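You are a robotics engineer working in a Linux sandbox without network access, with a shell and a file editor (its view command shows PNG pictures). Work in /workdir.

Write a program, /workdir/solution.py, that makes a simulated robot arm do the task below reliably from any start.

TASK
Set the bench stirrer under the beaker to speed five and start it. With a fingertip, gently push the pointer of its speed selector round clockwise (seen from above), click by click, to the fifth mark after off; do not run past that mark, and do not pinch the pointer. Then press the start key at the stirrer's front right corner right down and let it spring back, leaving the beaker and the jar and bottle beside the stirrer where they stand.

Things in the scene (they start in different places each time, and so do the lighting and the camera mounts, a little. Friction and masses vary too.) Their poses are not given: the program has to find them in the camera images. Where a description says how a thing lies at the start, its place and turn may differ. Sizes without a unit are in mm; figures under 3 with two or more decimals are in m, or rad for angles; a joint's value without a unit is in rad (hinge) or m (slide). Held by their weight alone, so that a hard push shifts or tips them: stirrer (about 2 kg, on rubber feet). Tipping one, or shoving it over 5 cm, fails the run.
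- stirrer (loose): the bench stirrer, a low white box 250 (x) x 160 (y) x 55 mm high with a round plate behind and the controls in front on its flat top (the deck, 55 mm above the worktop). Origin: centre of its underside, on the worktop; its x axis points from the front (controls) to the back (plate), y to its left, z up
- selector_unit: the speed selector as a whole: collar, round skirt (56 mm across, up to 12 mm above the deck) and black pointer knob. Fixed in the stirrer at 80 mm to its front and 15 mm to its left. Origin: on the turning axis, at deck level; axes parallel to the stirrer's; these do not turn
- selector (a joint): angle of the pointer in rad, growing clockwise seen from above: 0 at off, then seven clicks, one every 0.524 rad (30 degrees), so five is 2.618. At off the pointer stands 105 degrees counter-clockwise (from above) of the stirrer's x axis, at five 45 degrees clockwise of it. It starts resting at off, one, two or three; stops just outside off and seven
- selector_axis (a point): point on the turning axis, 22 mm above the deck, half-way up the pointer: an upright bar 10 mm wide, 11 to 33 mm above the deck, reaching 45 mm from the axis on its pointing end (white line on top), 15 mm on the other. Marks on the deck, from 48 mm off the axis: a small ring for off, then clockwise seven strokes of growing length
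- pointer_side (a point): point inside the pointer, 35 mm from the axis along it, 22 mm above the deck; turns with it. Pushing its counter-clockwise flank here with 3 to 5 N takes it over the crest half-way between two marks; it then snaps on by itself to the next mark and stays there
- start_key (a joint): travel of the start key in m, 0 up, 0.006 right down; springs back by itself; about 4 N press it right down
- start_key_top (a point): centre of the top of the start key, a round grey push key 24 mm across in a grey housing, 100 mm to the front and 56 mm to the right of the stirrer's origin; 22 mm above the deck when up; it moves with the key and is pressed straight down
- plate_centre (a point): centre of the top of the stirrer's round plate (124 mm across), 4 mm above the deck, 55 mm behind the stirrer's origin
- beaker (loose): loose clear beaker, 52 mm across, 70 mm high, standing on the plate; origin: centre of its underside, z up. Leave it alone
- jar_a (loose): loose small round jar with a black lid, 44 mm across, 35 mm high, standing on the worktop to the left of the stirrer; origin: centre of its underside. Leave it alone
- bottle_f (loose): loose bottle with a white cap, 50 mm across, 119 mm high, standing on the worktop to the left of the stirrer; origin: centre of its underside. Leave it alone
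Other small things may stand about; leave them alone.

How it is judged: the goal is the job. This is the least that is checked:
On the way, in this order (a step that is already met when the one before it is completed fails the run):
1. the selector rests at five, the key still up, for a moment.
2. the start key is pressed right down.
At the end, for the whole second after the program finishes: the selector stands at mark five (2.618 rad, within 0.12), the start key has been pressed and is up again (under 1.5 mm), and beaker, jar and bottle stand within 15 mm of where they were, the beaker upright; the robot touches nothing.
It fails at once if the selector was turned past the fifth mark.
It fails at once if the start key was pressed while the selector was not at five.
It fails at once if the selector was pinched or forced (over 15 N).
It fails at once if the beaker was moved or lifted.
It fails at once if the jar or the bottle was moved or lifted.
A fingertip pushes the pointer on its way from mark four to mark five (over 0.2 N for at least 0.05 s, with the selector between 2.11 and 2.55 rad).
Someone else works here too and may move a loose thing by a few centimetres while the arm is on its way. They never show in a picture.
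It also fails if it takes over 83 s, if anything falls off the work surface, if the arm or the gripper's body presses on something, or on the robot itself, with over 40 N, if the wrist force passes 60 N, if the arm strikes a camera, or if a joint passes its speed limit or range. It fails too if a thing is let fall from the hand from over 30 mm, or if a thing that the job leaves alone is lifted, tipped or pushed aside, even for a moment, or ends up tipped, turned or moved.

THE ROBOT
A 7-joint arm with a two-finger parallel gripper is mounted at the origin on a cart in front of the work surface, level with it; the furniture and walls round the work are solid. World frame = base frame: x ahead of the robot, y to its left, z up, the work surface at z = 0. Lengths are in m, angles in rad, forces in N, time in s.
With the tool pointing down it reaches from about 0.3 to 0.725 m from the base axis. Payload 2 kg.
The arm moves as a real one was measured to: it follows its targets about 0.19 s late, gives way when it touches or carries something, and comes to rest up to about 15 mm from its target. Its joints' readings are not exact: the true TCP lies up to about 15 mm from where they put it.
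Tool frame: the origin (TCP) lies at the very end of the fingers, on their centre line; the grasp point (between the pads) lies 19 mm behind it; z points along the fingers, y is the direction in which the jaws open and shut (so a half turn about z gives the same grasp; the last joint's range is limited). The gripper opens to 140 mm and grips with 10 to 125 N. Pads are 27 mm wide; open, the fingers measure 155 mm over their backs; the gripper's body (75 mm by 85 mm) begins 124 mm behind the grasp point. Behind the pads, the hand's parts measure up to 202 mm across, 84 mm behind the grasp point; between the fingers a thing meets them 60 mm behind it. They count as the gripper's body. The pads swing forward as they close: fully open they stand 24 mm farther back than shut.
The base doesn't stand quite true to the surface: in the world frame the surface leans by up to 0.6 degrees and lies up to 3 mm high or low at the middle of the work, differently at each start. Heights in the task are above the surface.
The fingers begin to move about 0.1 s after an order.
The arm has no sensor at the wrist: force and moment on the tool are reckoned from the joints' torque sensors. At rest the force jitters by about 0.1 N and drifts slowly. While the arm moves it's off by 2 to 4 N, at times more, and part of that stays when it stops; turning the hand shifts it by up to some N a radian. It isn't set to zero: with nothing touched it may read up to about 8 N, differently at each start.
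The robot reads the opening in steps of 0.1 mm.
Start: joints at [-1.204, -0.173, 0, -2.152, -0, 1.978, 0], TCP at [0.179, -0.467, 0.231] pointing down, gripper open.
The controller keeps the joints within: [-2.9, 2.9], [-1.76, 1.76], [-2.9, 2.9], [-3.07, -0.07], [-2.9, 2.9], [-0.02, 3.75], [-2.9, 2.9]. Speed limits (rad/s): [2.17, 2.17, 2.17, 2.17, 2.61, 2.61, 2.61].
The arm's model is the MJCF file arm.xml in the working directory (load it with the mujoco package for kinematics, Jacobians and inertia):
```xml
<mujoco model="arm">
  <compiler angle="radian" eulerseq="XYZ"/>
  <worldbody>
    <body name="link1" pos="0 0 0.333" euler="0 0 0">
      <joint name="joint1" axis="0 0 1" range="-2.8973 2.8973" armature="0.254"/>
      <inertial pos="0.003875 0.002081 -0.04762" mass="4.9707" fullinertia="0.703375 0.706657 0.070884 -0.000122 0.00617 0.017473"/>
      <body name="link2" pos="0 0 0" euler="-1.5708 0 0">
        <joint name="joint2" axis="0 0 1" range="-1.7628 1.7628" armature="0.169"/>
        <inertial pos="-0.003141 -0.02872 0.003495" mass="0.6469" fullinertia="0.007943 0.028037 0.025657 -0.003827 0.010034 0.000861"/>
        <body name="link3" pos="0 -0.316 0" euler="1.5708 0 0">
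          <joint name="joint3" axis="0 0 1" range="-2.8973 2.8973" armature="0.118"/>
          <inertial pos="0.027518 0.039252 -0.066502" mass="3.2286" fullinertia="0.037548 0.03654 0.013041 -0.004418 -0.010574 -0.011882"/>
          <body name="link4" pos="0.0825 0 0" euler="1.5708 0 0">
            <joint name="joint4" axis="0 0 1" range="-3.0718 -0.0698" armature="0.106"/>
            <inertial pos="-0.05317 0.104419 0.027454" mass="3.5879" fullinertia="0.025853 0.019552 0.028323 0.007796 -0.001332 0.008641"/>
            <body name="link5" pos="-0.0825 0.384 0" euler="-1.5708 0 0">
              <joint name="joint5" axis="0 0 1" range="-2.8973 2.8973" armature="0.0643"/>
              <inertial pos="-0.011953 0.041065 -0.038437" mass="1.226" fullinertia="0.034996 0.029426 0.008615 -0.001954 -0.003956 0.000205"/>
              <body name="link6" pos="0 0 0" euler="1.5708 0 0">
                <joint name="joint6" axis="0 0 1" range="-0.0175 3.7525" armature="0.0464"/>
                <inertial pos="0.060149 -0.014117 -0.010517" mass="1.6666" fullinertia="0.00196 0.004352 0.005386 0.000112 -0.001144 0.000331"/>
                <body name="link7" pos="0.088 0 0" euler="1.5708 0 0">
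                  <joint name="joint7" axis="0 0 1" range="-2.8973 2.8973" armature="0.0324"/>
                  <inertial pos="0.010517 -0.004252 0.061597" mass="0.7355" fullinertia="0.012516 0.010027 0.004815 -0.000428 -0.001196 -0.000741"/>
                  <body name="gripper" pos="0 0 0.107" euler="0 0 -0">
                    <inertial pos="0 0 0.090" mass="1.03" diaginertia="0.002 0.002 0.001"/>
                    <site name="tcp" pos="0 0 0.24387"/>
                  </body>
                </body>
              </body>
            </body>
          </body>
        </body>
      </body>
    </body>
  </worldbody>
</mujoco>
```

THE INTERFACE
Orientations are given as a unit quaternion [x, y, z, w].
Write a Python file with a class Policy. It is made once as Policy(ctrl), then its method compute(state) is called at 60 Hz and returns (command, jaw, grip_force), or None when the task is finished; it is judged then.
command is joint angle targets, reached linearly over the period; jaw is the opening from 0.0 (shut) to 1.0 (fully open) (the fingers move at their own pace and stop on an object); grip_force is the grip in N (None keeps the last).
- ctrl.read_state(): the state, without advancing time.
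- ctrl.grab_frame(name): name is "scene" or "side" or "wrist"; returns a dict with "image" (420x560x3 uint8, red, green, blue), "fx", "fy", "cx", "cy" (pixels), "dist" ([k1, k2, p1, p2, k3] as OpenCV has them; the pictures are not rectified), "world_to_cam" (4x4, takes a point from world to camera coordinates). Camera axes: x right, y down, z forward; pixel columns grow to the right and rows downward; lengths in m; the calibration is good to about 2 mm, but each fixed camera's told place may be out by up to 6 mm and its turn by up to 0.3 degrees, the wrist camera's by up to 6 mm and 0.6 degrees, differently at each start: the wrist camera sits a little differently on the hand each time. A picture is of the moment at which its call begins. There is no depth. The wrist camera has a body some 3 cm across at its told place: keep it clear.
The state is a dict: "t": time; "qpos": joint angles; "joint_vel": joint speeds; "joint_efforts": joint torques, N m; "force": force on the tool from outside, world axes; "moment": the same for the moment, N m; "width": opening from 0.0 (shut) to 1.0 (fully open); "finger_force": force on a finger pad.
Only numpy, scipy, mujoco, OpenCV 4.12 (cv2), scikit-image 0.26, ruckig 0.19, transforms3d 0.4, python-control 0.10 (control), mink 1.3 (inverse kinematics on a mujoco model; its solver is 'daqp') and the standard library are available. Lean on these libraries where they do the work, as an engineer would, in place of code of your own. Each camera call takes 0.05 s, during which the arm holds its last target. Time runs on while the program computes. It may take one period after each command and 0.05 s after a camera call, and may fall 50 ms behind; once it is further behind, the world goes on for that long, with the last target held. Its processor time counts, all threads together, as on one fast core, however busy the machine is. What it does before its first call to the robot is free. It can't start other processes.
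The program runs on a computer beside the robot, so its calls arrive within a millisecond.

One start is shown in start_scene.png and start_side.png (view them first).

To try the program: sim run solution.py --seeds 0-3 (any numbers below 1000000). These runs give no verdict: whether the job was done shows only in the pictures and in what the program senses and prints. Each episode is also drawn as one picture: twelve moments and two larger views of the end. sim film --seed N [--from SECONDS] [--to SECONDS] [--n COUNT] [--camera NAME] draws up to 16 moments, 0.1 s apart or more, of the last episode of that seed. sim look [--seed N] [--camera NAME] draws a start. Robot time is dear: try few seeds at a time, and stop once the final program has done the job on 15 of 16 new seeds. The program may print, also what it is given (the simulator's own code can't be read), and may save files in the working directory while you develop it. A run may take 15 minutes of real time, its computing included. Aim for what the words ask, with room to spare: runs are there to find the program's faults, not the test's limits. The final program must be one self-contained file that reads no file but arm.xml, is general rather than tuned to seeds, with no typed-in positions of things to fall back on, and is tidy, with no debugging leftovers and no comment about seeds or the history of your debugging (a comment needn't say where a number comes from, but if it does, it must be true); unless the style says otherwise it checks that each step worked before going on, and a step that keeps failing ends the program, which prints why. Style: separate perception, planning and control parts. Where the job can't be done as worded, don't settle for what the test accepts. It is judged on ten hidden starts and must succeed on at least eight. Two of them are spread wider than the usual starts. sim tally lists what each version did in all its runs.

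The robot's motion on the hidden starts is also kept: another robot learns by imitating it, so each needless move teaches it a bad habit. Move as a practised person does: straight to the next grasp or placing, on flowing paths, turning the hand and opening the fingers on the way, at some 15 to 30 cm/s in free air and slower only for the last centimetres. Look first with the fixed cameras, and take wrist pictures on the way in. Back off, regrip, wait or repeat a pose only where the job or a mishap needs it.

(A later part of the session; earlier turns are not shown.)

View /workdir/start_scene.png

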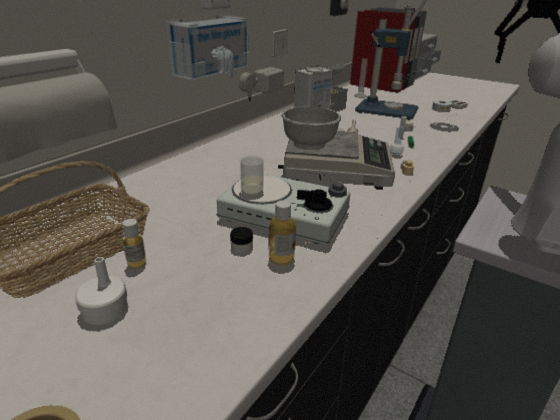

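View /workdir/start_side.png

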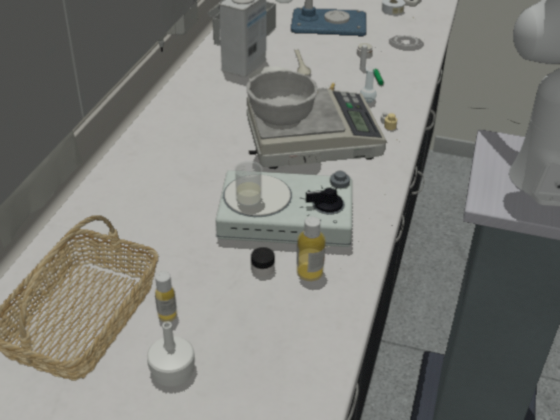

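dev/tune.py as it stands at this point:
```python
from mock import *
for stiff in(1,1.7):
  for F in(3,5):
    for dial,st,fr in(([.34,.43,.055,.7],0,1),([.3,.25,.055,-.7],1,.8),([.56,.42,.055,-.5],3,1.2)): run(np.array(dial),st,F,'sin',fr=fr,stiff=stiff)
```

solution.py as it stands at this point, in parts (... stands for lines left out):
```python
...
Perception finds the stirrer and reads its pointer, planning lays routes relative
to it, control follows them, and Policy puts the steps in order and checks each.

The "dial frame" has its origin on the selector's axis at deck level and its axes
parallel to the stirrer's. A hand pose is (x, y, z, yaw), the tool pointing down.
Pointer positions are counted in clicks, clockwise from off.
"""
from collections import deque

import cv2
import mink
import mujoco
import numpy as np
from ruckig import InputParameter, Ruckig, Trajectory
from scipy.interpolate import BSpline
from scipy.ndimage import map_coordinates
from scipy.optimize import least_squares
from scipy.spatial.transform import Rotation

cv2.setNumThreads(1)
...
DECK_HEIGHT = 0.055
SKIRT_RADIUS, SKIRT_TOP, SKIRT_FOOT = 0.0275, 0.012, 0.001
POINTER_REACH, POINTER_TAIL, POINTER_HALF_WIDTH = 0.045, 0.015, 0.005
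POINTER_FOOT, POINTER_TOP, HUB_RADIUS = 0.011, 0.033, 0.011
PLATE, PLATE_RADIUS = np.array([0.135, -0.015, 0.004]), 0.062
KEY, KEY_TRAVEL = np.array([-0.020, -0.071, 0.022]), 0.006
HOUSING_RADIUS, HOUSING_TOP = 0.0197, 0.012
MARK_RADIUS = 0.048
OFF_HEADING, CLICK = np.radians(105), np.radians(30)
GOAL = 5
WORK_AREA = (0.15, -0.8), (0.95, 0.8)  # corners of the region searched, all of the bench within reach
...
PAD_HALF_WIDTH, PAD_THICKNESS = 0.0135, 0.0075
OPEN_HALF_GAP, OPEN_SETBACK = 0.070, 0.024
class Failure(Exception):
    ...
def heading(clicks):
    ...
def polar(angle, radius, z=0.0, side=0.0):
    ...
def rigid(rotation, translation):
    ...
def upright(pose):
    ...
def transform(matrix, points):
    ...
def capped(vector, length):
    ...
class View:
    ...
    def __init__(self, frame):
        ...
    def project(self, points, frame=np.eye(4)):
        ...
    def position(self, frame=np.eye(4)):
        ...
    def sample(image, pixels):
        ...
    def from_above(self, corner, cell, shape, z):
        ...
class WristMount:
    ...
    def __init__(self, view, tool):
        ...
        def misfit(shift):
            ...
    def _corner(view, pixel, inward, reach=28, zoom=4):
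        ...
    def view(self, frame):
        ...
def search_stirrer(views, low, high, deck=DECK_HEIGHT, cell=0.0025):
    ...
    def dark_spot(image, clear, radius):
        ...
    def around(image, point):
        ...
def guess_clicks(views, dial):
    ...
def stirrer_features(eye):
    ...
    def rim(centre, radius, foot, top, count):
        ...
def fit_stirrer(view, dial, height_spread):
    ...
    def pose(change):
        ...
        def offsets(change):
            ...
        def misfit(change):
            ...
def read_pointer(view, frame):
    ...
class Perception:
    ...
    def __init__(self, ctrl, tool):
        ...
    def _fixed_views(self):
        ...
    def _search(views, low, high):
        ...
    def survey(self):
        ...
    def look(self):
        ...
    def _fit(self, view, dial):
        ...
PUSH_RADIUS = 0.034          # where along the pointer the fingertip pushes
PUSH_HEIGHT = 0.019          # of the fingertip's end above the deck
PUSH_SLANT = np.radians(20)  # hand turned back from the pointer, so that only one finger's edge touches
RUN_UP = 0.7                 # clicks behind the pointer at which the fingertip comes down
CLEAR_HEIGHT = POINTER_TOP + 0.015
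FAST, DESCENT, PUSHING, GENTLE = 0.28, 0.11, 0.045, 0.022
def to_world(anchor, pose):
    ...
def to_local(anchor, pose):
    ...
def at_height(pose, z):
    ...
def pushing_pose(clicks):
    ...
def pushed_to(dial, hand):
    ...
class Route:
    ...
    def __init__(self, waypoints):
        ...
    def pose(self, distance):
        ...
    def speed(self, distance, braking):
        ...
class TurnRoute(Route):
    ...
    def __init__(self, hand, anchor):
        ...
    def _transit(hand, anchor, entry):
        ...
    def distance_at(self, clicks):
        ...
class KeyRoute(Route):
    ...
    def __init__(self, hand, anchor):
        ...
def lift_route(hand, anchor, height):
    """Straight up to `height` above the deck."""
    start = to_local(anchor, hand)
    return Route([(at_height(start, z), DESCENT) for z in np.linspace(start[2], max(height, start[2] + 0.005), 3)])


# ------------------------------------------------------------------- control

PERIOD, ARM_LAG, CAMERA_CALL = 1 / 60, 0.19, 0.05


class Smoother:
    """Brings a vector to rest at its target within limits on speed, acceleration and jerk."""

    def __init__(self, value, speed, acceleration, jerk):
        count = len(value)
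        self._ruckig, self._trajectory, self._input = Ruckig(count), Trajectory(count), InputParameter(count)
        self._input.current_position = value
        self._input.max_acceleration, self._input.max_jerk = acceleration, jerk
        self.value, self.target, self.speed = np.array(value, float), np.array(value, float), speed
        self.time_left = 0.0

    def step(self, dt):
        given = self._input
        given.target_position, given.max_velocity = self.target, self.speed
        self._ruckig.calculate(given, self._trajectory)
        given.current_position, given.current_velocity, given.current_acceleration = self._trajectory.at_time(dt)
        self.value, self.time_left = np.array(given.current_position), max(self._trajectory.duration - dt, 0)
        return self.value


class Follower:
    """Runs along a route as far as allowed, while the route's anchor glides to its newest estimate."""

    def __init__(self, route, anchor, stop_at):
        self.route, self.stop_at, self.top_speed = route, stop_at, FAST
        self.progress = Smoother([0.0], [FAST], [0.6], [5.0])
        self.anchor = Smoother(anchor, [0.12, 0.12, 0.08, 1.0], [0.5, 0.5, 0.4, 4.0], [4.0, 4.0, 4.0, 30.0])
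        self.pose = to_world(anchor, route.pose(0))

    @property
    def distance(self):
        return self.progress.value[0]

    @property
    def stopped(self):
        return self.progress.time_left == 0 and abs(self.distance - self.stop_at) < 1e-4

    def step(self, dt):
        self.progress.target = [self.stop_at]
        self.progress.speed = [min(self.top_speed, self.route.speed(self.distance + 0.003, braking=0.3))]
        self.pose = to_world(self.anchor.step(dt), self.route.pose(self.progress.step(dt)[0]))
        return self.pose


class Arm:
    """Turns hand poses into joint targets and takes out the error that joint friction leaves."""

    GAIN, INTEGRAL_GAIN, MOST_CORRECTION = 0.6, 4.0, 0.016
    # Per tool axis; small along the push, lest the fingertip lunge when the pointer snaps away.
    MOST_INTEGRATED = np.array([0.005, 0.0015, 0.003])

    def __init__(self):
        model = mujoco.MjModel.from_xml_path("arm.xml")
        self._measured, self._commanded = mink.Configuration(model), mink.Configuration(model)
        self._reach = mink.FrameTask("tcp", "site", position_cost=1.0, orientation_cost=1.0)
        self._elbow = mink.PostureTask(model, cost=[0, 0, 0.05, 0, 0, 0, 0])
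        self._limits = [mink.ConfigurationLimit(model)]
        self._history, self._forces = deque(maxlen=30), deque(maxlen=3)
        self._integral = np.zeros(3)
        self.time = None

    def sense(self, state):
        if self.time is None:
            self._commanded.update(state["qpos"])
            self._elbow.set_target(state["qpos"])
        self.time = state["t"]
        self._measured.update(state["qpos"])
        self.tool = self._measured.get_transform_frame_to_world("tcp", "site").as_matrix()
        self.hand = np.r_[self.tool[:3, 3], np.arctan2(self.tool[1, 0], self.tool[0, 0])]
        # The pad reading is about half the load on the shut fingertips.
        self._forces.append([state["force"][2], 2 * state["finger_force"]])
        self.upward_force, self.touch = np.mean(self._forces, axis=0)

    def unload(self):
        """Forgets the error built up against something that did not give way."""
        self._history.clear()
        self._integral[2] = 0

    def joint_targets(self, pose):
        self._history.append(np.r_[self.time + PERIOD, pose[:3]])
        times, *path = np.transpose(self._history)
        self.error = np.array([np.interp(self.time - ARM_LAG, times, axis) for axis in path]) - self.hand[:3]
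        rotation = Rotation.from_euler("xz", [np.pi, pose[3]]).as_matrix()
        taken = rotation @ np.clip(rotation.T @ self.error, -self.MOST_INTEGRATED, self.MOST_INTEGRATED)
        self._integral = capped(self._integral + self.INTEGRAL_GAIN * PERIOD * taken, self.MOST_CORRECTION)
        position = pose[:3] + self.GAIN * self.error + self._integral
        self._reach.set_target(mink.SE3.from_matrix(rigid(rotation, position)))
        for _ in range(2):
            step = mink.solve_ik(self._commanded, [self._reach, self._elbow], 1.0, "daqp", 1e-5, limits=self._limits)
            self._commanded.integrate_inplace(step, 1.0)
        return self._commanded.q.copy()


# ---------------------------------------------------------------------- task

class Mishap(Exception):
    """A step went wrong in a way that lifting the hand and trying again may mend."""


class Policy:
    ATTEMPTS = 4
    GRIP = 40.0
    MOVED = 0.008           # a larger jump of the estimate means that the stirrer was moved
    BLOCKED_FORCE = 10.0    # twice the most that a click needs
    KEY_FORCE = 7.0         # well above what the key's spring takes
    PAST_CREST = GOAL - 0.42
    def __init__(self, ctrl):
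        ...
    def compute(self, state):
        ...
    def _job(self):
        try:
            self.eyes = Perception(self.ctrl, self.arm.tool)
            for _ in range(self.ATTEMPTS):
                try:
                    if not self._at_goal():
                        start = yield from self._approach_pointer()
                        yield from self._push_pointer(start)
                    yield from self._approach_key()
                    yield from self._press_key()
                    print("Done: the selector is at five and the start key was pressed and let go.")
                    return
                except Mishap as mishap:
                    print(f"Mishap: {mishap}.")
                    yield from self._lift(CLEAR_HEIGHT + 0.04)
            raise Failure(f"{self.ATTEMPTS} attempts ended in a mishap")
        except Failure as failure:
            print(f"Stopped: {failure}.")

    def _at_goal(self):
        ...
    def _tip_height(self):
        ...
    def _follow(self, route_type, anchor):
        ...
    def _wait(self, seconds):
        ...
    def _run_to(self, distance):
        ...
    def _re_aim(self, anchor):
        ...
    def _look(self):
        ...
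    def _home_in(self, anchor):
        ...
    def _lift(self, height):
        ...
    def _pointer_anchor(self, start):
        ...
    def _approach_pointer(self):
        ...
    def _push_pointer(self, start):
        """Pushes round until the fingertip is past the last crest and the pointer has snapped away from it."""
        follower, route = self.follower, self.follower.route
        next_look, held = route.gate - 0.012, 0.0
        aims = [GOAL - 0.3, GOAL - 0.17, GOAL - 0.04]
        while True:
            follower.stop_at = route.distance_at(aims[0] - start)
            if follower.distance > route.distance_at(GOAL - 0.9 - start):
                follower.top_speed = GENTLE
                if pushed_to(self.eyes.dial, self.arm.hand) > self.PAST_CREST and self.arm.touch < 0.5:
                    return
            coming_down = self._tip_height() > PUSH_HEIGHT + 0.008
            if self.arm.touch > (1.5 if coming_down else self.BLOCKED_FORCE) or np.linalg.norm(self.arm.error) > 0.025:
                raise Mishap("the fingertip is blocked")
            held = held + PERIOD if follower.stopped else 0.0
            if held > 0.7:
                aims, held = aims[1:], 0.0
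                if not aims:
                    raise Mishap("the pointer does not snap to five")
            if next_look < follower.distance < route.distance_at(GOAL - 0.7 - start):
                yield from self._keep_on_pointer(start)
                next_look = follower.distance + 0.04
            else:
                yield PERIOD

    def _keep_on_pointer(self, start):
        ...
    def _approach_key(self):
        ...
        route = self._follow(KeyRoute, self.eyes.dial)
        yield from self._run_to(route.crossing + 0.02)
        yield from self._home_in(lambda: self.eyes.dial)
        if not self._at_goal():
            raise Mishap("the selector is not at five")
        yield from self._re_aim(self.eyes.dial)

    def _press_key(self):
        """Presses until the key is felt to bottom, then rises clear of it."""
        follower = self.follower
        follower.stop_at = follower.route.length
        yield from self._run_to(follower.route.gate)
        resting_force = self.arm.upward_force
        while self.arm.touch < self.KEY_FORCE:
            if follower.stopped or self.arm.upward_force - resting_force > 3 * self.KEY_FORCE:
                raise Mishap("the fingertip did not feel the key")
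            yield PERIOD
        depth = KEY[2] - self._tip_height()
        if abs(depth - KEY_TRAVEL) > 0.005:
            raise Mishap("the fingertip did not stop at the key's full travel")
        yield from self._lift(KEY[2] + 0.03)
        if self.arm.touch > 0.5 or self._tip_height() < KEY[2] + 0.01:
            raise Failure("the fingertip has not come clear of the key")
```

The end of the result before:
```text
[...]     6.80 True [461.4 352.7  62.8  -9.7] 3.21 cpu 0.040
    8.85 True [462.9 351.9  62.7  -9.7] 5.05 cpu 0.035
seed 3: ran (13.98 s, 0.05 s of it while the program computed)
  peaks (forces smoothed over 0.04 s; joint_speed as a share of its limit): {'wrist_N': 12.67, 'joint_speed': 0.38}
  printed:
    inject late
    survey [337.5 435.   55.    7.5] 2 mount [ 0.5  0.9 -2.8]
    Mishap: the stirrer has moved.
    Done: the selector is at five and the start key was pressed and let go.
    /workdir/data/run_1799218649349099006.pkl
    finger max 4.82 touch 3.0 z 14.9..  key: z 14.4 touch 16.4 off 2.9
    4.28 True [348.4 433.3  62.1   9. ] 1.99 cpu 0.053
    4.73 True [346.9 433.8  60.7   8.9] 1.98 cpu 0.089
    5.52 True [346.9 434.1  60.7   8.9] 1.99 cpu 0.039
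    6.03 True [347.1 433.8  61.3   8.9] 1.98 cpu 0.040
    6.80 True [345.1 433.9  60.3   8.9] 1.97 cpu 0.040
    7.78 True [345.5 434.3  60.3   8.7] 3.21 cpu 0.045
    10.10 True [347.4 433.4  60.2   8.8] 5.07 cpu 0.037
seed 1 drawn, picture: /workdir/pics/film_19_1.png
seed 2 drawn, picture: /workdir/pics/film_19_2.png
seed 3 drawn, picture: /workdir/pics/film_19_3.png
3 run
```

```bash
cd /workdir; python - <<'E'
s=open('solution.py').read()
a=s.index('class Smoother');b=s.index('class Follower')
s=s[:a]+'''class Smoother:
    """Brings a vector to rest at its target within limits on speed, acceleration and jerk."""

    def __init__(self, value, speed, acceleration, jerk):
        self._ruckig, self._input = Ruckig(len(value)), InputParameter(len(value))
        self._input.current_position = value
        self._input.max_acceleration, self._input.max_jerk = acceleration, jerk
        self.value, self.target, self.speed = np.array(value, float), np.array(value, float), speed
        self._planned_for = np.r_[self.target, self.speed]
        self._trajectory, self.time_left = None, 0.0

    def step(self, dt):
        wanted = np.r_[self.target, self.speed]
        if np.abs(wanted - self._planned_for).max() > 1e-6:
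            self._input.target_position, self._input.max_velocity = self.target, self.speed
            trajectory = Trajectory(len(self.value))
            # Ruckig can fail on rounding; the old plan then serves for one more period.
            with suppress(RuckigError):
                if self._ruckig.calculate(self._input, trajectory) == Result.Working:
                    self._trajectory, self.time_left, self._planned_for = trajectory, trajectory.duration, wanted
        if self.time_left > 0:
            self.time_left = max(self.time_left - dt, 0.0)
            state = np.round(self._trajectory.at_time(self._trajectory.duration - self.time_left), 9)
            self._input.current_position, self._input.current_velocity, self._input.current_acceleration = state
            self.value = state[0]
        return self.value


'''+s[b:]
s=s.replace("from ruckig import InputParameter, Ruckig, Trajectory","from ruckig import InputParameter, Result, Ruckig, RuckigError, Trajectory").replace("from collections import deque\n","from collections import deque\nfrom contextlib import suppress\n")
s=s.replace("[0.005, 0.0015, 0.003]","[0.005, 0.0015, 0.002]")
open('solution.py','w').write(s)
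E
cat > dev/fuzz.py <<'E'
import sys;sys.path.insert(0,'/workdir')
from solution import *
rng=np.random.default_rng(0);bad=0;worst=0
for k in range(3000):
    s=Smoother(rng.random(4),[.12,.12,.08,1],[.5,.5,.4,4],[4.,4,4,30])
    for j in range(5):
        s.target=s.target+rng.normal(0,10.**-rng.integers(1.5,9),4)*(rng.random(4)>.3)*.3
        for i in range(rng.integers(1,40)): v=s.value;worst=max(worst,abs(s.step(PERIOD)-v)[:3].max()*60)
    for i in range(200): s.step(PERIOD)
    bad+=abs(s.value-s.target).max()>1e-5
print(bad,worst)
bad=0
for k in range(150):
    an=np.r_[rng.uniform(.28,.6),rng.uniform(.2,.5),.055,rng.uniform(-2.2,.7)];h=np.array([.179,-.467,.231,-1.2])
    r=TurnRoute(h,an);f=Follower(r,an,r.distance_at(rng.uniform(1,4.9)));P=[]
    while not f.stopped and len(P)<1500: P.append(f.step(PERIOD*rng.choice([1,1,1,2.5])));bad+=f.distance>f.stop_at+1e-4
    bad+=len(P)>=1500
print(bad)
E
python dev/fuzz.py; python dev/tune.py | grep -v Done | cut -c1-110
cat solution.py dev/logtail.py dev/inject.py > injected.py; sim run injected.py --seeds 0-1
```

```text
0 0.12000000000000677
0
lat 8.0 hoperr 7.0 T 11.9 finger max 4.94 sel max 5.03 end 5.00 key 6.7 Fsel 5.1 Fkey 7.6 err [7.24 6.43 3.77]
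lat 5.4 hoperr 5.6 T 10.7 finger max 4.95 sel max 5.04 end 5.00 key 6.8 Fsel 5.4 Fkey 9.0 err [4.02 7.41 3.19]
lat 9.7 hoperr 8.3 T 10.3 finger max 5.00 sel max 5.03 end 5.00 key 6.7 Fsel 4.1 Fkey 7.6 err [4.53 5.96 5.34]
lat 8.3 hoperr 7.5 T 11.9 finger max 5.04 sel max 5.04 end 5.00 key 6.7 Fsel 7.2 Fkey 7.8 err [8.31 7.46 4.34]
lat 5.0 hoperr 5.2 T 10.7 finger max 5.02 sel max 5.07 end 5.00 key 6.7 Fsel 8.6 Fkey 8.5 err [5.22 8.41 3.17]
lat 10.1 hoperr 8.0 T 10.4 finger max 5.05 sel max 5.05 end 5.00 key 6.7 Fsel 6.1 Fkey 7.6 err [5.17 7.76 6.06
lat 3.5 hoperr 3.7 T 11.6 finger max 4.78 sel max 5.03 end 5.00 key 6.8 Fsel 4.7 Fkey 9.1 err [3.63 2.82 2.85]
lat 3.7 hoperr 4.1 T 10.5 finger max 4.80 sel max 5.03 end 5.00 key 6.9 Fsel 5.0 Fkey 10.4 err [2.49 4.85 2.78
lat 4.6 hoperr 4.0 T 10.2 finger max 4.81 sel max 5.03 end 5.00 key 6.8 Fsel 4.7 Fkey 9.0 err [2.92 3.44 2.3 ]
lat 3.6 hoperr 3.5 T 11.6 finger max 4.86 sel max 5.05 end 5.00 key 6.8 Fsel 6.7 Fkey 9.1 err [4.91 3.18 2.62]
lat 3.7 hoperr 4.1 T 10.6 finger max 4.86 sel max 5.05 end 5.00 key 6.9 Fsel 6.7 Fkey 10.3 err [2.61 5.99 2.99
lat 4.6 hoperr 4.0 T 10.2 finger max 4.90 sel max 5.06 end 5.00 key 6.8 Fsel 6.9 Fkey 9.1 err [3.6  4.61 2.3 ]
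seed 0: ran (12.79 s, 0.17 s of it while the program computed)
  peaks (forces smoothed over 0.04 s; joint_speed as a share of its limit): {'wrist_N': 11.5, 'joint_speed': 0.38}
  printed:
    inject side
    survey [373.9 410.6  55.   -1.9] 2 mount [ 1.9  4.1 -1. ]
    Done: the selector is at five and the start key was pressed and let go.
    /workdir/data/run_1799218737857072706.pkl
    finger max 4.79 touch 3.1 z 15.9..  key: z 16.6 touch 14.3 off 3.6
    4.30 True [426.5 398.3  68.3  -8.3] 2.00 cpu 0.055
    4.90 True [424.4 398.9  67.2  -8.2] 2.01 cpu 0.040
    5.88 True [423.6 399.1  64.6  -8.1] 2.01 cpu 0.057
    6.87 True [424.3 399.   64.4  -8.4] 3.17 cpu 0.041
    8.97 True [425.6 397.9  64.3  -8.3] 5.03 cpu 0.036
seed 1: ran (12.52 s, 0.22 s of it while the program computed)
  peaks (forces smoothed over 0.04 s; joint_speed as a share of its limit): {'wrist_N': 12.79, 'joint_speed': 0.37}
  printed:
    inject out
    survey [464.1 270.5  55.   28.1] 1 mount [-3.6  3.2 -0.2]
    Done: the selector is at five and the start key was pressed and let go.
    /workdir/data/run_1799218737775139497.pkl
    finger max 4.86 touch 3.5 z 15.8..  key: z 14.9 touch 14.8 off 2.5
    3.73 True [449.1 294.   64.7  21.1] 0.97 cpu 0.054
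    4.20 True [447.2 295.4  64.8  21.1] 0.97 cpu 0.037
    4.97 True [445.3 296.4  64.7  21. ] 0.95 cpu 0.038
    5.95 True [444.5 296.8  63.7  21. ] 2.17 cpu 0.043
    6.93 True [444.9 297.2  63.7  20.9] 4.08 cpu 0.038
    8.57 True [446.8 296.3  63.7  20.7] 5.06 cpu 0.042
seed 0 drawn, picture: /workdir/pics/film_21_0.png
seed 1 drawn, picture: /workdir/pics/film_21_1.png
2 run
```

```bash
cd /workdir; python - <<'E'
s=open('solution.py').read()
a=s.index('    def _press_key')
s=s[:a]+'''    def _press_key(self):
        """Presses until the key is felt to give and then to bottom, and rises clear of it."""
        follower = self.follower
        follower.stop_at = follower.route.length
        yield from self._run_to(follower.route.gate)
        resting_force, first_touch = self.arm.upward_force, self._tip_height()
        while self.arm.touch < self.KEY_FORCE:
            if self.arm.touch < self.TOUCH_FORCE:
                first_touch = self._tip_height()
            if follower.stopped or self.arm.upward_force - resting_force > 3 * self.KEY_FORCE:
                raise Mishap("the fingertip did not feel the key")
            yield PERIOD
        travel = first_touch - self._tip_height()
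        if travel < KEY_TRAVEL / 2:
            raise Mishap("what the fingertip met did not give like the key")
        yield from self._lift(KEY[2] + 0.03)
        if self.arm.touch > self.TOUCH_FORCE or self._tip_height() < first_touch + 0.01:
            raise Failure("the fingertip has not come clear of the key")
        return travel
'''
s=s.replace('''                    yield from self._press_key()
                    print("Done: the selector is at five and the start key was pressed and let go.")
''','''                    travel = yield from self._press_key()
                    print(f"Done: selector seen at {self.eyes.clicks:.2f}, "
                          f"start key pressed {travel * 1000:.1f} mm to its stop and let go.")
''')
s=s.replace("self.arm.touch < 0.5:","self.arm.touch < self.TOUCH_FORCE:").replace("    BLOCKED_FORCE = 10.0 ","    TOUCH_FORCE = 0.5\n    BLOCKED_FORCE = 10.0 ")
s=s.replace('''            coming_down = self._tip_height() > PUSH_HEIGHT + 0.008
            if self.arm.touch > (1.5 if coming_down else self.BLOCKED_FORCE) or np.linalg.norm(self.arm.error) > 0.025:
''','''            coming_down = self._tip_height() > PUSH_HEIGHT + 0.008
            most_touch = 3 * self.TOUCH_FORCE if coming_down else self.BLOCKED_FORCE
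            if self.arm.touch > most_touch or np.linalg.norm(self.arm.error) > 0.025:
''')
open('solution.py','w').write(s)
E
cat solution.py; awk 'length>120' solution.py
```

```text
"""Sets a bench stirrer to speed five with a fingertip and presses its start key.

Perception finds the stirrer and reads its pointer, planning lays routes relative
to it, control follows them, and Policy puts the steps in order and checks each.

The "dial frame" has its origin on the selector's axis at deck level and its axes
parallel to the stirrer's. A hand pose is (x, y, z, yaw), the tool pointing down.
Pointer positions are counted in clicks, clockwise from off.
"""
from collections import deque
from contextlib import suppress

import cv2
import mink
import mujoco
import numpy as np
from ruckig import InputParameter, Result, Ruckig, RuckigError, Trajectory
from scipy.interpolate import BSpline
from scipy.ndimage import map_coordinates
from scipy.optimize import least_squares
from scipy.spatial.transform import Rotation

cv2.setNumThreads(1)

# The stirrer, in the dial frame.
DECK_HEIGHT = 0.055
SKIRT_RADIUS, SKIRT_TOP, SKIRT_FOOT = 0.0275, 0.012, 0.001
POINTER_REACH, POINTER_TAIL, POINTER_HALF_WIDTH = 0.045, 0.015, 0.005
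POINTER_FOOT, POINTER_TOP, HUB_RADIUS = 0.011, 0.033, 0.011
PLATE, PLATE_RADIUS = np.array([0.135, -0.015, 0.004]), 0.062
KEY, KEY_TRAVEL = np.array([-0.020, -0.071, 0.022]), 0.006
HOUSING_RADIUS, HOUSING_TOP = 0.0197, 0.012
MARK_RADIUS = 0.048
OFF_HEADING, CLICK = np.radians(105), np.radians(30)
GOAL = 5

WORK_AREA = (0.15, -0.8), (0.95, 0.8)  # corners of the region searched, all of the bench within reach

# The gripper, in the tool frame.
PAD_HALF_WIDTH, PAD_THICKNESS = 0.0135, 0.0075
OPEN_HALF_GAP, OPEN_SETBACK = 0.070, 0.024


class Failure(Exception):
    """A step could not be done; the message says why."""


def heading(clicks):
    """Direction of the pointer in the dial frame."""
    return OFF_HEADING - CLICK * clicks


def polar(angle, radius, z=0.0, side=0.0):
    """Points `radius` out along `angle`, `side` to the left of that line, at height z."""
    c, s = np.cos(angle), np.sin(angle)
    return np.stack(np.broadcast_arrays(radius * c - side * s, radius * s + side * c, z), -1)


def rigid(rotation, translation):
    matrix = np.eye(4)
    matrix[:3, :3], matrix[:3, 3] = rotation, translation
    return matrix


def upright(pose):
    """4x4 matrix of a level frame (x, y, z, yaw)."""
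    return rigid(Rotation.from_euler("z", pose[3]).as_matrix(), pose[:3])


def transform(matrix, points):
    return points @ matrix[:3, :3].T + matrix[:3, 3]


def capped(vector, length):
    return vector * min(1, length / (np.linalg.norm(vector) + 1e-9))


# ---------------------------------------------------------------- perception

class View:
    """A rectified picture as log brightness, in which contrast does not depend on the light."""

    def __init__(self, frame):
        self.K = np.array([[frame["fx"], 0, frame["cx"]], [0, frame["fy"], frame["cy"]], [0, 0, 1]])
        grey = cv2.cvtColor(frame["image"], cv2.COLOR_RGB2GRAY)
        self.grey = cv2.undistort(grey, self.K, np.asarray(frame["dist"], float)).astype(np.float32)
        self.log = np.log(self.grey + 20)
        self.clear = np.zeros(grey.shape, np.float32)
        self.clear[4:-4, 4:-4] = 1
        self.world_to_cam = np.array(frame["world_to_cam"], float)

    def project(self, points, frame=np.eye(4)):
        rays = transform(self.world_to_cam @ frame, points) @ self.K.T
        return rays[..., :2] / rays[..., 2:]

    def position(self, frame=np.eye(4)):
        return np.linalg.inv(self.world_to_cam @ frame)[:3, 3]

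    @staticmethod
    def sample(image, pixels):
        return map_coordinates(image, [pixels[..., 1], pixels[..., 0]], order=1)

    def from_above(self, corner, cell, shape, z):
        """Log brightness and visibility on a grid at height z; rows run along x, columns along y."""
        grid = np.array([[0, cell, corner[0]], [cell, 0, corner[1]], [0, 0, z], [0, 0, 1]])
        homography = self.K @ self.world_to_cam[:3] @ grid
        flags = cv2.INTER_LINEAR | cv2.WARP_INVERSE_MAP
        return [cv2.warpPerspective(image, homography, shape[::-1], flags=flags)
                for image in (self.log, self.clear)]


class WristMount:
    """Where the wrist camera really sits on the hand, found from the open fingertips."""

    def __init__(self, view, tool):
        corners = np.array([[-PAD_HALF_WIDTH, side * OPEN_HALF_GAP, -OPEN_SETBACK] for side in (1, -1)])
        expected = view.project(corners, tool)
        seen = np.array([self._corner(view, pixel, inward) for pixel, inward in zip(expected, (1, -1))])
        in_camera = transform(view.world_to_cam @ tool, corners)

        def misfit(shift):
            rays = (in_camera + shift) @ view.K.T
            return (rays[:, :2] / rays[:, 2:] - seen).ravel()

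        fit = least_squares(misfit, np.zeros(3), x_scale=1e-3)
        if np.linalg.norm(fit.x) > 0.016 or np.abs(fit.fun).max() > 3:
            raise Failure("the fingertips are not where the wrist camera should see them")
        self.correction = rigid(np.eye(3), fit.x)
        tip = view.K @ transform(self.correction @ view.world_to_cam @ tool, np.array([-PAD_HALF_WIDTH, 0, 0]))
        rows, columns = np.indices(view.grey.shape)
        below = rows - tip[1] / tip[2]
        self.unhidden = (below < -4) | (np.abs(columns - tip[0] / tip[2]) > 22 + 1.45 * below)

    @staticmethod
    def _corner(view, pixel, inward, reach=28, zoom=4):
        """The upper inner corner of the dark finger near `pixel`."""
        left, top = np.round(pixel).astype(int) - reach
        patch = cv2.resize(view.grey[top:top + 2 * reach, left:left + 2 * reach], None, fx=zoom, fy=zoom)
        _, dark = cv2.threshold(patch.astype(np.uint8), 0, 1, cv2.THRESH_BINARY_INV | cv2.THRESH_OTSU)
        _, labels, stats, _ = cv2.connectedComponentsWithStats(dark)
        rows, columns = np.nonzero(labels == 1 + np.argmax(stats[1:, cv2.CC_STAT_AREA]))
        near_tip = rows < rows.min() + 4 * zoom
        corner = np.array([inward * np.max(inward * columns[near_tip]) + inward / 2, rows.min() - 0.5])
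        return (corner + 0.5) / zoom - 0.5 + (left, top)

    def view(self, frame):
        """A wrist picture with its pose corrected and the shut gripper masked out."""
        view = View(frame)
        view.world_to_cam = self.correction @ view.world_to_cam
        view.clear *= self.unhidden
        return view


def search_stirrer(views, low, high, deck=DECK_HEIGHT, cell=0.0025):
    """Rough dial pose and its score (0 to 1): a black skirt with the plate's rim and the key beside it."""
    low, high = np.asarray(low), np.asarray(high)
    shape = tuple(int(n) for n in np.ceil((high - low) / cell))

    def dark_spot(image, clear, radius):
        inner, gap, outer = (2 * round(r / cell) + 1 for r in (0.7 * radius, radius + 0.002, radius + 0.012))
        (inside, near, far), (seen, seen_near, seen_far) = (
            [cv2.boxFilter(layer, -1, (n, n), normalize=False) for n in (inner, gap, outer)]
            for layer in (image * clear, clear))
        contrast = (far - near) / (seen_far - seen_near + 0.1) - inside / (seen + 0.1)
        return contrast * (seen > 0.4 * inner ** 2)

    skirt = key = lines = 0
    for view in views:
        image, clear = view.from_above(low, cell, shape, deck + SKIRT_TOP)
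        skirt += np.clip(dark_spot(image, clear, SKIRT_RADIUS) / 1.5, 0, 1) / len(views)
        key += np.clip(dark_spot(image, clear, HOUSING_RADIUS) / 0.6, 0, 1) / len(views)
        image, clear = view.from_above(low, cell, shape, deck + PLATE[2])
        thin = cv2.morphologyEx(image, cv2.MORPH_BLACKHAT, np.ones((5, 5), np.uint8))
        lines += np.clip(thin / 0.2, 0, 1) * clear / len(views)
    n = int(PLATE_RADIUS / cell) + 3
    off_rim = np.hypot(*np.mgrid[-n:n + 1, -n:n + 1]) * cell - PLATE_RADIUS
    on, within = np.abs(off_rim - 0.0015) < 0.0025, np.abs(off_rim + 0.01) < 0.005
    rim = np.clip(cv2.filter2D(lines, -1, on / on.sum() - within / within.sum()) / 0.7, 0, 1)

    count = 400
    cells = np.column_stack(np.unravel_index(np.argpartition(-skirt.ravel(), count)[:count], shape))
    yaws = np.radians(np.arange(-90, 90, 1.5))

    def around(image, point):
        index = np.round(cells[:, None] + polar(yaws, point[0], side=point[1])[:, :2] / cell).astype(int)
        return image[index[..., 0].clip(0, shape[0] - 1), index[..., 1].clip(0, shape[1] - 1)]

    score = (skirt[tuple(cells.T)][:, None] + around(rim, PLATE) + around(key, KEY)) / 3
    i, j = np.unravel_index(score.argmax(), score.shape)
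    return np.r_[low + cells[i] * cell, deck, yaws[j]], score[i, j]


def guess_clicks(views, dial):
    """The mark at which the knob's outline best matches the far views."""
    frame, zoom, reach, play = upright(dial), 2, 32, 8
    circle = np.linspace(0, 2 * np.pi, 24)[:, None]
    skirt = polar(circle, SKIRT_RADIUS, SKIRT_TOP * np.array([0.45, 0.8]))
    hub = polar(circle, HUB_RADIUS, np.array([POINTER_FOOT, POINTER_TOP]))
    along, across, z = np.meshgrid([-POINTER_TAIL, POINTER_REACH], np.array([-0.7, 0.7]) * POINTER_HALF_WIDTH,
                                   [POINTER_FOOT, POINTER_TOP])
    match = np.zeros(GOAL)
    for view in views:
        centre = view.project(np.array([0, 0, SKIRT_TOP]), frame)
        patch = cv2.getRectSubPix(view.grey, (2 * (reach + play) + 1,) * 2, tuple(centre))
        black, white = np.percentile(patch, [3, 70])
        patch = np.minimum(cv2.resize(patch, None, fx=zoom, fy=zoom), float(black + 0.4 * (white - black)))
        for clicks in range(GOAL):
            outline = np.ones(((2 * reach + 1) * zoom,) * 2, np.float32)
            for solid in (skirt, hub, polar(heading(clicks), along, z, across)):
                pixels = (view.project(solid.reshape(-1, 3), frame) - centre + reach + 0.5) * zoom
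                cv2.fillConvexPoly(outline, cv2.convexHull(pixels.astype(np.int32)), 0)
            outline = cv2.dilate(outline, np.ones((2, 2), np.uint8))
            match[clicks] += cv2.matchTemplate(patch, outline, cv2.TM_CCOEFF_NORMED).max()
    return int(match.argmax())


def stirrer_features(eye):
    """Outline points seen from `eye`, their directions from dark to light, and the part each is on."""
    def rim(centre, radius, foot, top, count):
        outward = polar(np.arange(count) * 2 * np.pi / count, 1.0)
        points = np.r_[centre[:2], 0] + radius * outward
        points[:, 2] = np.where(((eye - points) * outward).sum(1) > 0, foot, top)
        return points, outward

    plate, outward = rim(PLATE, PLATE_RADIUS, PLATE[2], PLATE[2], 72)
    angles = heading(np.repeat(np.arange(1, 7), 4))
    parts = {
        "skirt": rim(np.zeros(2), SKIRT_RADIUS, SKIRT_FOOT, SKIRT_TOP, 48),
        "plate": (plate, -outward),
        "key": rim(KEY, HOUSING_RADIUS, 0.001, HOUSING_TOP, 32),
        "marks": (polar(angles, MARK_RADIUS + np.tile(np.linspace(0.001, 0.0035, 4), 6)), polar(angles, 0, 0, 1.0)),
    }
    names = np.concatenate([[name] * len(points) for name, (points, _) in parts.items()])
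    return *(np.concatenate(column) for column in zip(*parts.values())), names


def fit_stirrer(view, dial, height_spread):
    """Fits the stirrer's outlines in a wrist picture, starting at `dial`; a 4x4 pose, or None."""
    start = upright(dial)
    spread = np.array([0.02, 0.02, height_spread, 0.008, 0.008, 0.2])
    smooth = cv2.GaussianBlur(view.log, (0, 0), 0.7)

    def pose(change):
        return start @ rigid(cv2.Rodrigues(change[3:])[0], change[:3])

    change = np.zeros(6)
    for reach in (10, 6, 3, 2):
        frame = pose(change)
        points, directions, part = stirrer_features(view.position(frame))
        pixels = view.project(points, frame)
        tangent = view.project(points + 1e-3 * np.cross([0, 0, 1], directions), frame) - pixels
        normal = tangent[:, ::-1] * [-1, 1] / np.linalg.norm(tangent, axis=1, keepdims=True)
        steps = np.arange(-reach - 2, reach + 2.1, 0.25)
        profile = view.sample(smooth, pixels[:, None] + steps[:, None] * normal[:, None])
        edge = profile[:, 12:-4] - profile[:, 4:-12]
        line = np.minimum(profile[:, 16:], profile[:, :-16]) - profile[:, 8:-8]
        steps = steps[8:-8]
        response = np.where((part == "marks")[:, None], line, edge)
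        best = (response * (1 - 0.3 * (steps / reach) ** 2)).argmax(1)
        visible = view.sample(view.clear, pixels) > 0.99
        found = visible & (response.max(1) > 0.12) & (np.abs(steps[best]) < reach)
        if found.sum() < 25:
            return None
        targets = pixels + steps[best, None] * normal

        def offsets(change):
            return ((view.project(points, pose(change)) - targets) * normal).sum(1)

        def misfit(change):
            off = offsets(change)[found]
            return np.r_[off / np.hypot(1, 2 * off / reach), change / spread]

        change = least_squares(misfit, change, x_scale=spread, ftol=1e-3, max_nfev=6).x

    good = found & (np.abs(offsets(change)) < 1.5)
    hits = {name: good[part == name].sum() for name in set(part)}
    if good.sum() < 0.6 * visible.sum() or hits["skirt"] < 13 or hits["key"] + hits["plate"] + hits["marks"] < 25:
        return None
    return pose(change)


def read_pointer(view, frame):
    """Pointer position in clicks from the white line on its top, or None if that is not seen."""
    clicks = np.arange(-0.5, 7.5, 0.02)
    radii = np.linspace(0.022, 0.040, 10)
    middle, left, right = (
        view.sample(view.log, view.project(polar(heading(clicks)[:, None], radii, POINTER_TOP, side), frame))
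        for side in (0, 0.003, -0.003))
    contrast = np.percentile(middle - np.maximum(left, right), 30, axis=1)
    if contrast.max() < 0.2:
        return None
    peak = (contrast > 0.6 * contrast.max()) & (np.abs(clicks - clicks[contrast.argmax()]) < 0.3)
    return float(np.average(clicks[peak], weights=contrast[peak]))


class Perception:
    """Keeps the estimate of the dial's pose and of the pointer's position up to date."""

    def __init__(self, ctrl, tool):
        self.ctrl = ctrl
        self.mount = WristMount(View(ctrl.grab_frame("wrist")), tool)
        views = self._fixed_views()
        self.dial = self._search(views, *WORK_AREA)
        self.clicks = guess_clicks(views, self.dial)
        self.locked = False  # whether the dial's pose is from the latest wrist picture
        self._height_known = False

    def _fixed_views(self):
        return [View(self.ctrl.grab_frame(name)) for name in ("scene", "side")]

    @staticmethod
    def _search(views, low, high):
        dial, score = search_stirrer(views, low, high)
        if score < 0.4:
            raise Failure("the fixed cameras do not show the stirrer")
        return dial

    def survey(self):
        """Finds the stirrer again with the fixed cameras, near where it last was."""
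        dial = self._search(self._fixed_views(), self.dial[:2] - 0.25, self.dial[:2] + 0.25)
        self.dial = np.r_[dial[:2], self.dial[2], dial[3]]

    def look(self):
        """Takes a wrist picture; True if it gave both the dial's pose and the pointer's position."""
< truncated lines 325-434 >
...linalg.norm((middle - above)[:3]) * (middle - above) * [1, 1, 1, 0.5]
        return [(to_local(anchor, pose), speed)
                for pose, speed in ((hand, FAST), (middle, FAST), (near, FAST), (above, 0.13))]

    def distance_at(self, clicks):
        """Distance along the route at which the pointer has been pushed by `clicks`."""
        return np.interp(clicks, self._clicks, self.waypoint_distances[-len(self._clicks):])


class KeyRoute(Route):
    """Up and away from the pointer, over it, and straight down on the key; its anchor is the dial frame."""

    def __init__(self, hand, anchor):
        start = to_local(anchor, hand)
        away = start + np.r_[polar(start[3], 0, side=0.004), 0]
        key = np.r_[KEY, start[3]]
        top = max(start[2] + 0.002, CLEAR_HEIGHT + 0.014)
        super().__init__([
            (start, DESCENT), (at_height(away, 0.85 * start[2] + 0.15 * top), DESCENT),
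            (at_height(away, top), DESCENT), (at_height(key, top), 0.14),
            (at_height(key, KEY[2] + 0.014), 0.07), (at_height(key, KEY[2] + 0.002), 0.03),
            (at_height(key, KEY[2] - KEY_TRAVEL), GENTLE), (at_height(key, KEY[2] - KEY_TRAVEL - 0.016), GENTLE)])
        self.crossing, self.gate = self.waypoint_distances[[2, 4]]


def lift_route(hand, anchor, height):
    """Straight up to `height` above the deck."""
    start = to_local(anchor, hand)
    return Route([(at_height(start, z), DESCENT) for z in np.linspace(start[2], max(height, start[2] + 0.005), 3)])


# ------------------------------------------------------------------- control

PERIOD, ARM_LAG, CAMERA_CALL = 1 / 60, 0.19, 0.05


class Smoother:
    """Brings a vector to rest at its target within limits on speed, acceleration and jerk."""

    def __init__(self, value, speed, acceleration, jerk):
        self._ruckig, self._input = Ruckig(len(value)), InputParameter(len(value))
        self._input.current_position = value
        self._input.max_acceleration, self._input.max_jerk = acceleration, jerk
        self.value, self.target, self.speed = np.array(value, float), np.array(value, float), speed
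        self._planned_for = np.r_[self.target, self.speed]
        self._trajectory, self.time_left = None, 0.0

    def step(self, dt):
        wanted = np.r_[self.target, self.speed]
        if np.abs(wanted - self._planned_for).max() > 1e-6:
            self._input.target_position, self._input.max_velocity = self.target, self.speed
            trajectory = Trajectory(len(self.value))
            # Ruckig can fail on rounding; the old plan then serves for one more period.
            with suppress(RuckigError):
                if self._ruckig.calculate(self._input, trajectory) == Result.Working:
                    self._trajectory, self.time_left, self._planned_for = trajectory, trajectory.duration, wanted
        if self.time_left > 0:
            self.time_left = max(self.time_left - dt, 0.0)
            state = np.round(self._trajectory.at_time(self._trajectory.duration - self.time_left), 9)
            self._input.current_position, self._input.current_velocity, self._input.current_acceleration = state
            self.value = state[0]
        return self.value


class Follower:
    """Runs along a route as far as allowed, while the route's anchor glides to its newest estimate."""

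    def __init__(self, route, anchor, stop_at):
        self.route, self.stop_at, self.top_speed = route, stop_at, FAST
        self.progress = Smoother([0.0], [FAST], [0.6], [5.0])
        self.anchor = Smoother(anchor, [0.12, 0.12, 0.08, 1.0], [0.5, 0.5, 0.4, 4.0], [4.0, 4.0, 4.0, 30.0])
        self.pose = to_world(anchor, route.pose(0))

    @property
    def distance(self):
        return self.progress.value[0]

    @property
    def stopped(self):
        return self.progress.time_left == 0 and abs(self.distance - self.stop_at) < 1e-4

    def step(self, dt):
        self.progress.target = [self.stop_at]
        self.progress.speed = [min(self.top_speed, self.route.speed(self.distance + 0.003, braking=0.3))]
        self.pose = to_world(self.anchor.step(dt), self.route.pose(self.progress.step(dt)[0]))
        return self.pose


class Arm:
    """Turns hand poses into joint targets and takes out the error that joint friction leaves."""

    GAIN, INTEGRAL_GAIN, MOST_CORRECTION = 0.6, 4.0, 0.016
    # Per tool axis; small along the push, lest the fingertip lunge when the pointer snaps away.
    MOST_INTEGRATED = np.array([0.005, 0.0015, 0.002])

    def __init__(self):
        model = mujoco.MjModel.from_xml_path("arm.xml")
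        self._measured, self._commanded = mink.Configuration(model), mink.Configuration(model)
        self._reach = mink.FrameTask("tcp", "site", position_cost=1.0, orientation_cost=1.0)
        self._elbow = mink.PostureTask(model, cost=[0, 0, 0.05, 0, 0, 0, 0])
        self._limits = [mink.ConfigurationLimit(model)]
        self._history, self._forces = deque(maxlen=30), deque(maxlen=3)
        self._integral = np.zeros(3)
        self.time = None

    def sense(self, state):
        if self.time is None:
            self._commanded.update(state["qpos"])
            self._elbow.set_target(state["qpos"])
        self.time = state["t"]
        self._measured.update(state["qpos"])
        self.tool = self._measured.get_transform_frame_to_world("tcp", "site").as_matrix()
        self.hand = np.r_[self.tool[:3, 3], np.arctan2(self.tool[1, 0], self.tool[0, 0])]
        # The pad reading is about half the load on the shut fingertips.
        self._forces.append([state["force"][2], 2 * state["finger_force"]])
        self.upward_force, self.touch = np.mean(self._forces, axis=0)

    def unload(self):
        """Forgets the error built up against something that did not give way."""
        self._history.clear()
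        self._integral[2] = 0

    def joint_targets(self, pose):
        self._history.append(np.r_[self.time + PERIOD, pose[:3]])
        times, *path = np.transpose(self._history)
        self.error = np.array([np.interp(self.time - ARM_LAG, times, axis) for axis in path]) - self.hand[:3]
        rotation = Rotation.from_euler("xz", [np.pi, pose[3]]).as_matrix()
        taken = rotation @ np.clip(rotation.T @ self.error, -self.MOST_INTEGRATED, self.MOST_INTEGRATED)
        self._integral = capped(self._integral + self.INTEGRAL_GAIN * PERIOD * taken, self.MOST_CORRECTION)
        position = pose[:3] + self.GAIN * self.error + self._integral
        self._reach.set_target(mink.SE3.from_matrix(rigid(rotation, position)))
        for _ in range(2):
            step = mink.solve_ik(self._commanded, [self._reach, self._elbow], 1.0, "daqp", 1e-5, limits=self._limits)
            self._commanded.integrate_inplace(step, 1.0)
        return self._commanded.q.copy()


# ---------------------------------------------------------------------- task

class Mishap(Exception):
    """A step went wrong in a way that lifting the hand and trying again may mend."""


class Policy:
    ATTEMPTS = 4
    GRIP = 40.0
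    MOVED = 0.008           # a larger jump of the estimate means that the stirrer was moved
    TOUCH_FORCE = 0.5
    BLOCKED_FORCE = 10.0    # twice the most that a click needs
    KEY_FORCE = 7.0         # well above what the key's spring takes
    PAST_CREST = GOAL - 0.42

    def __init__(self, ctrl):
        self.ctrl = ctrl
        self.arm = Arm()
        self.eyes = self.follower = None
        self._steps = self._job()

    def compute(self, state):
        self.arm.sense(state)
        dt = next(self._steps, None)
        if dt is None:
            return None
        return self.arm.joint_targets(self.follower.step(dt)), 0.0, self.GRIP

    # The steps are generators: each yields the time by which to advance along the route.

    def _job(self):
        try:
            self.eyes = Perception(self.ctrl, self.arm.tool)
            for _ in range(self.ATTEMPTS):
                try:
                    if not self._at_goal():
                        start = yield from self._approach_pointer()
                        yield from self._push_pointer(start)
                    yield from self._approach_key()
                    travel = yield from self._press_key()
                    print(f"Done: selector seen at {self.eyes.clicks:.2f}, "
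                          f"start key pressed {travel * 1000:.1f} mm to its stop and let go.")
                    return
                except Mishap as mishap:
                    print(f"Mishap: {mishap}.")
                    yield from self._lift(CLEAR_HEIGHT + 0.04)
            raise Failure(f"{self.ATTEMPTS} attempts ended in a mishap")
        except Failure as failure:
            print(f"Stopped: {failure}.")

    def _at_goal(self):
        if self.eyes.clicks > GOAL + 0.5:
            raise Failure("the selector is past five")
        return abs(self.eyes.clicks - GOAL) < 0.2

    def _tip_height(self):
        return self.arm.hand[2] - self.eyes.dial[2]

    def _follow(self, route_type, anchor):
        route = route_type(self.follower.pose if self.follower else self.arm.hand, anchor)
        self.follower = Follower(route, anchor, route.gate)
        return route

    def _wait(self, seconds):
        for _ in range(round(seconds / PERIOD)):
            yield PERIOD

    def _run_to(self, distance):
        while self.follower.distance < distance:
            yield PERIOD

    def _re_aim(self, anchor):
        """Shifts the route to a new estimate, and returns when little of the shift is left."""
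        self.follower.anchor.target = anchor
        yield PERIOD
        while self.follower.anchor.time_left > 0.3:
            yield PERIOD

    def _look(self):
        """A wrist picture in passing: the time it takes is made up half before and half after."""
        yield PERIOD + CAMERA_CALL / 2
        seen = self.eyes.look()
        self.arm.sense(self.ctrl.read_state())
        yield PERIOD + CAMERA_CALL / 2
        return seen

    def _home_in(self, anchor):
        """Looks until the pointer is seen, moving to the best estimate `anchor()` for a better view."""
        for _ in range(4):
            if (yield from self._look()):
                return
            if not self.eyes.locked:
                self.eyes.survey()
            yield from self._re_aim(anchor())
            yield from self._wait(ARM_LAG)
        raise Mishap("the wrist camera does not show the pointer")

    def _lift(self, height):
        dial = self.eyes.dial
        route = lift_route(np.r_[self.arm.hand[:3], self.follower.pose[3]], dial, height)
        self.follower = Follower(route, dial, route.length)
        self.arm.unload()
        while not self.follower.stopped:
            yield PERIOD
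        yield from self._wait(ARM_LAG)

    def _pointer_anchor(self, start):
        return self.eyes.dial - [0, 0, 0, CLICK * start]

    def _approach_pointer(self):
        """Comes down behind the pointer, no lower than the gate until the wrist camera has placed it."""
        route = self._follow(TurnRoute, self._pointer_anchor(self.eyes.clicks))
        yield from self._run_to(route.gate - 0.065)
        yield from self._home_in(lambda: self._pointer_anchor(self.eyes.clicks))
        start = self.eyes.clicks
        if start > GOAL - 0.2:
            raise Mishap("the pointer needs no more pushing")
        yield from self._re_aim(self._pointer_anchor(start))
        return start

    def _push_pointer(self, start):
        """Pushes round until the fingertip is past the last crest and the pointer has snapped away from it."""
        follower, route = self.follower, self.follower.route
        next_look, held = route.gate - 0.012, 0.0
        aims = [GOAL - 0.3, GOAL - 0.17, GOAL - 0.04]
        while True:
            follower.stop_at = route.distance_at(aims[0] - start)
            if follower.distance > route.distance_at(GOAL - 0.9 - start):
                follower.top_speed = GENTLE
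                if pushed_to(self.eyes.dial, self.arm.hand) > self.PAST_CREST and self.arm.touch < self.TOUCH_FORCE:
                    return
            coming_down = self._tip_height() > PUSH_HEIGHT + 0.008
            most_touch = 3 * self.TOUCH_FORCE if coming_down else self.BLOCKED_FORCE
            if self.arm.touch > most_touch or np.linalg.norm(self.arm.error) > 0.025:
                raise Mishap("the fingertip is blocked")
            held = held + PERIOD if follower.stopped else 0.0
            if held > 0.7:
                aims, held = aims[1:], 0.0
                if not aims:
                    raise Mishap("the pointer does not snap to five")
            if next_look < follower.distance < route.distance_at(GOAL - 0.7 - start):
                yield from self._keep_on_pointer(start)
                next_look = follower.distance + 0.04
            else:
                yield PERIOD

    def _keep_on_pointer(self, start):
        """Takes out small errors from a new picture, and notices a stirrer that has moved."""
        before = self.eyes.dial
        seen = yield from self._look()
        if np.linalg.norm((self.eyes.dial - before) * [1, 1, 0, POINTER_REACH]) > self.MOVED:
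            raise Mishap("the stirrer has moved")
        low = self._tip_height() < POINTER_TOP
        if seen and low and self.eyes.clicks < pushed_to(self.eyes.dial, self.arm.hand) - 0.6:
            raise Mishap("the fingertip has missed the pointer")
        self.follower.anchor.target = self._pointer_anchor(start)

    def _approach_key(self):
        """Crosses to the key, no lower than the gate until the pointer is seen to rest at five."""
        route = self._follow(KeyRoute, self.eyes.dial)
        yield from self._run_to(route.crossing + 0.02)
        yield from self._home_in(lambda: self.eyes.dial)
        if not self._at_goal():
            raise Mishap("the selector is not at five")
        yield from self._re_aim(self.eyes.dial)

    def _press_key(self):
        """Presses until the key is felt to give and then to bottom, and rises clear of it."""
        follower = self.follower
        follower.stop_at = follower.route.length
        yield from self._run_to(follower.route.gate)
        resting_force, first_touch = self.arm.upward_force, self._tip_height()
        while self.arm.touch < self.KEY_FORCE:
            if self.arm.touch < self.TOUCH_FORCE:
                first_touch = self._tip_height()
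            if follower.stopped or self.arm.upward_force - resting_force > 3 * self.KEY_FORCE:
                raise Mishap("the fingertip did not feel the key")
            yield PERIOD
        travel = first_touch - self._tip_height()
        if travel < KEY_TRAVEL / 2:
            raise Mishap("what the fingertip met did not give like the key")
        yield from self._lift(KEY[2] + 0.03)
        if self.arm.touch > self.TOUCH_FORCE or self._tip_height() < first_touch + 0.01:
            raise Failure("the fingertip has not come clear of the key")
        return travel
```

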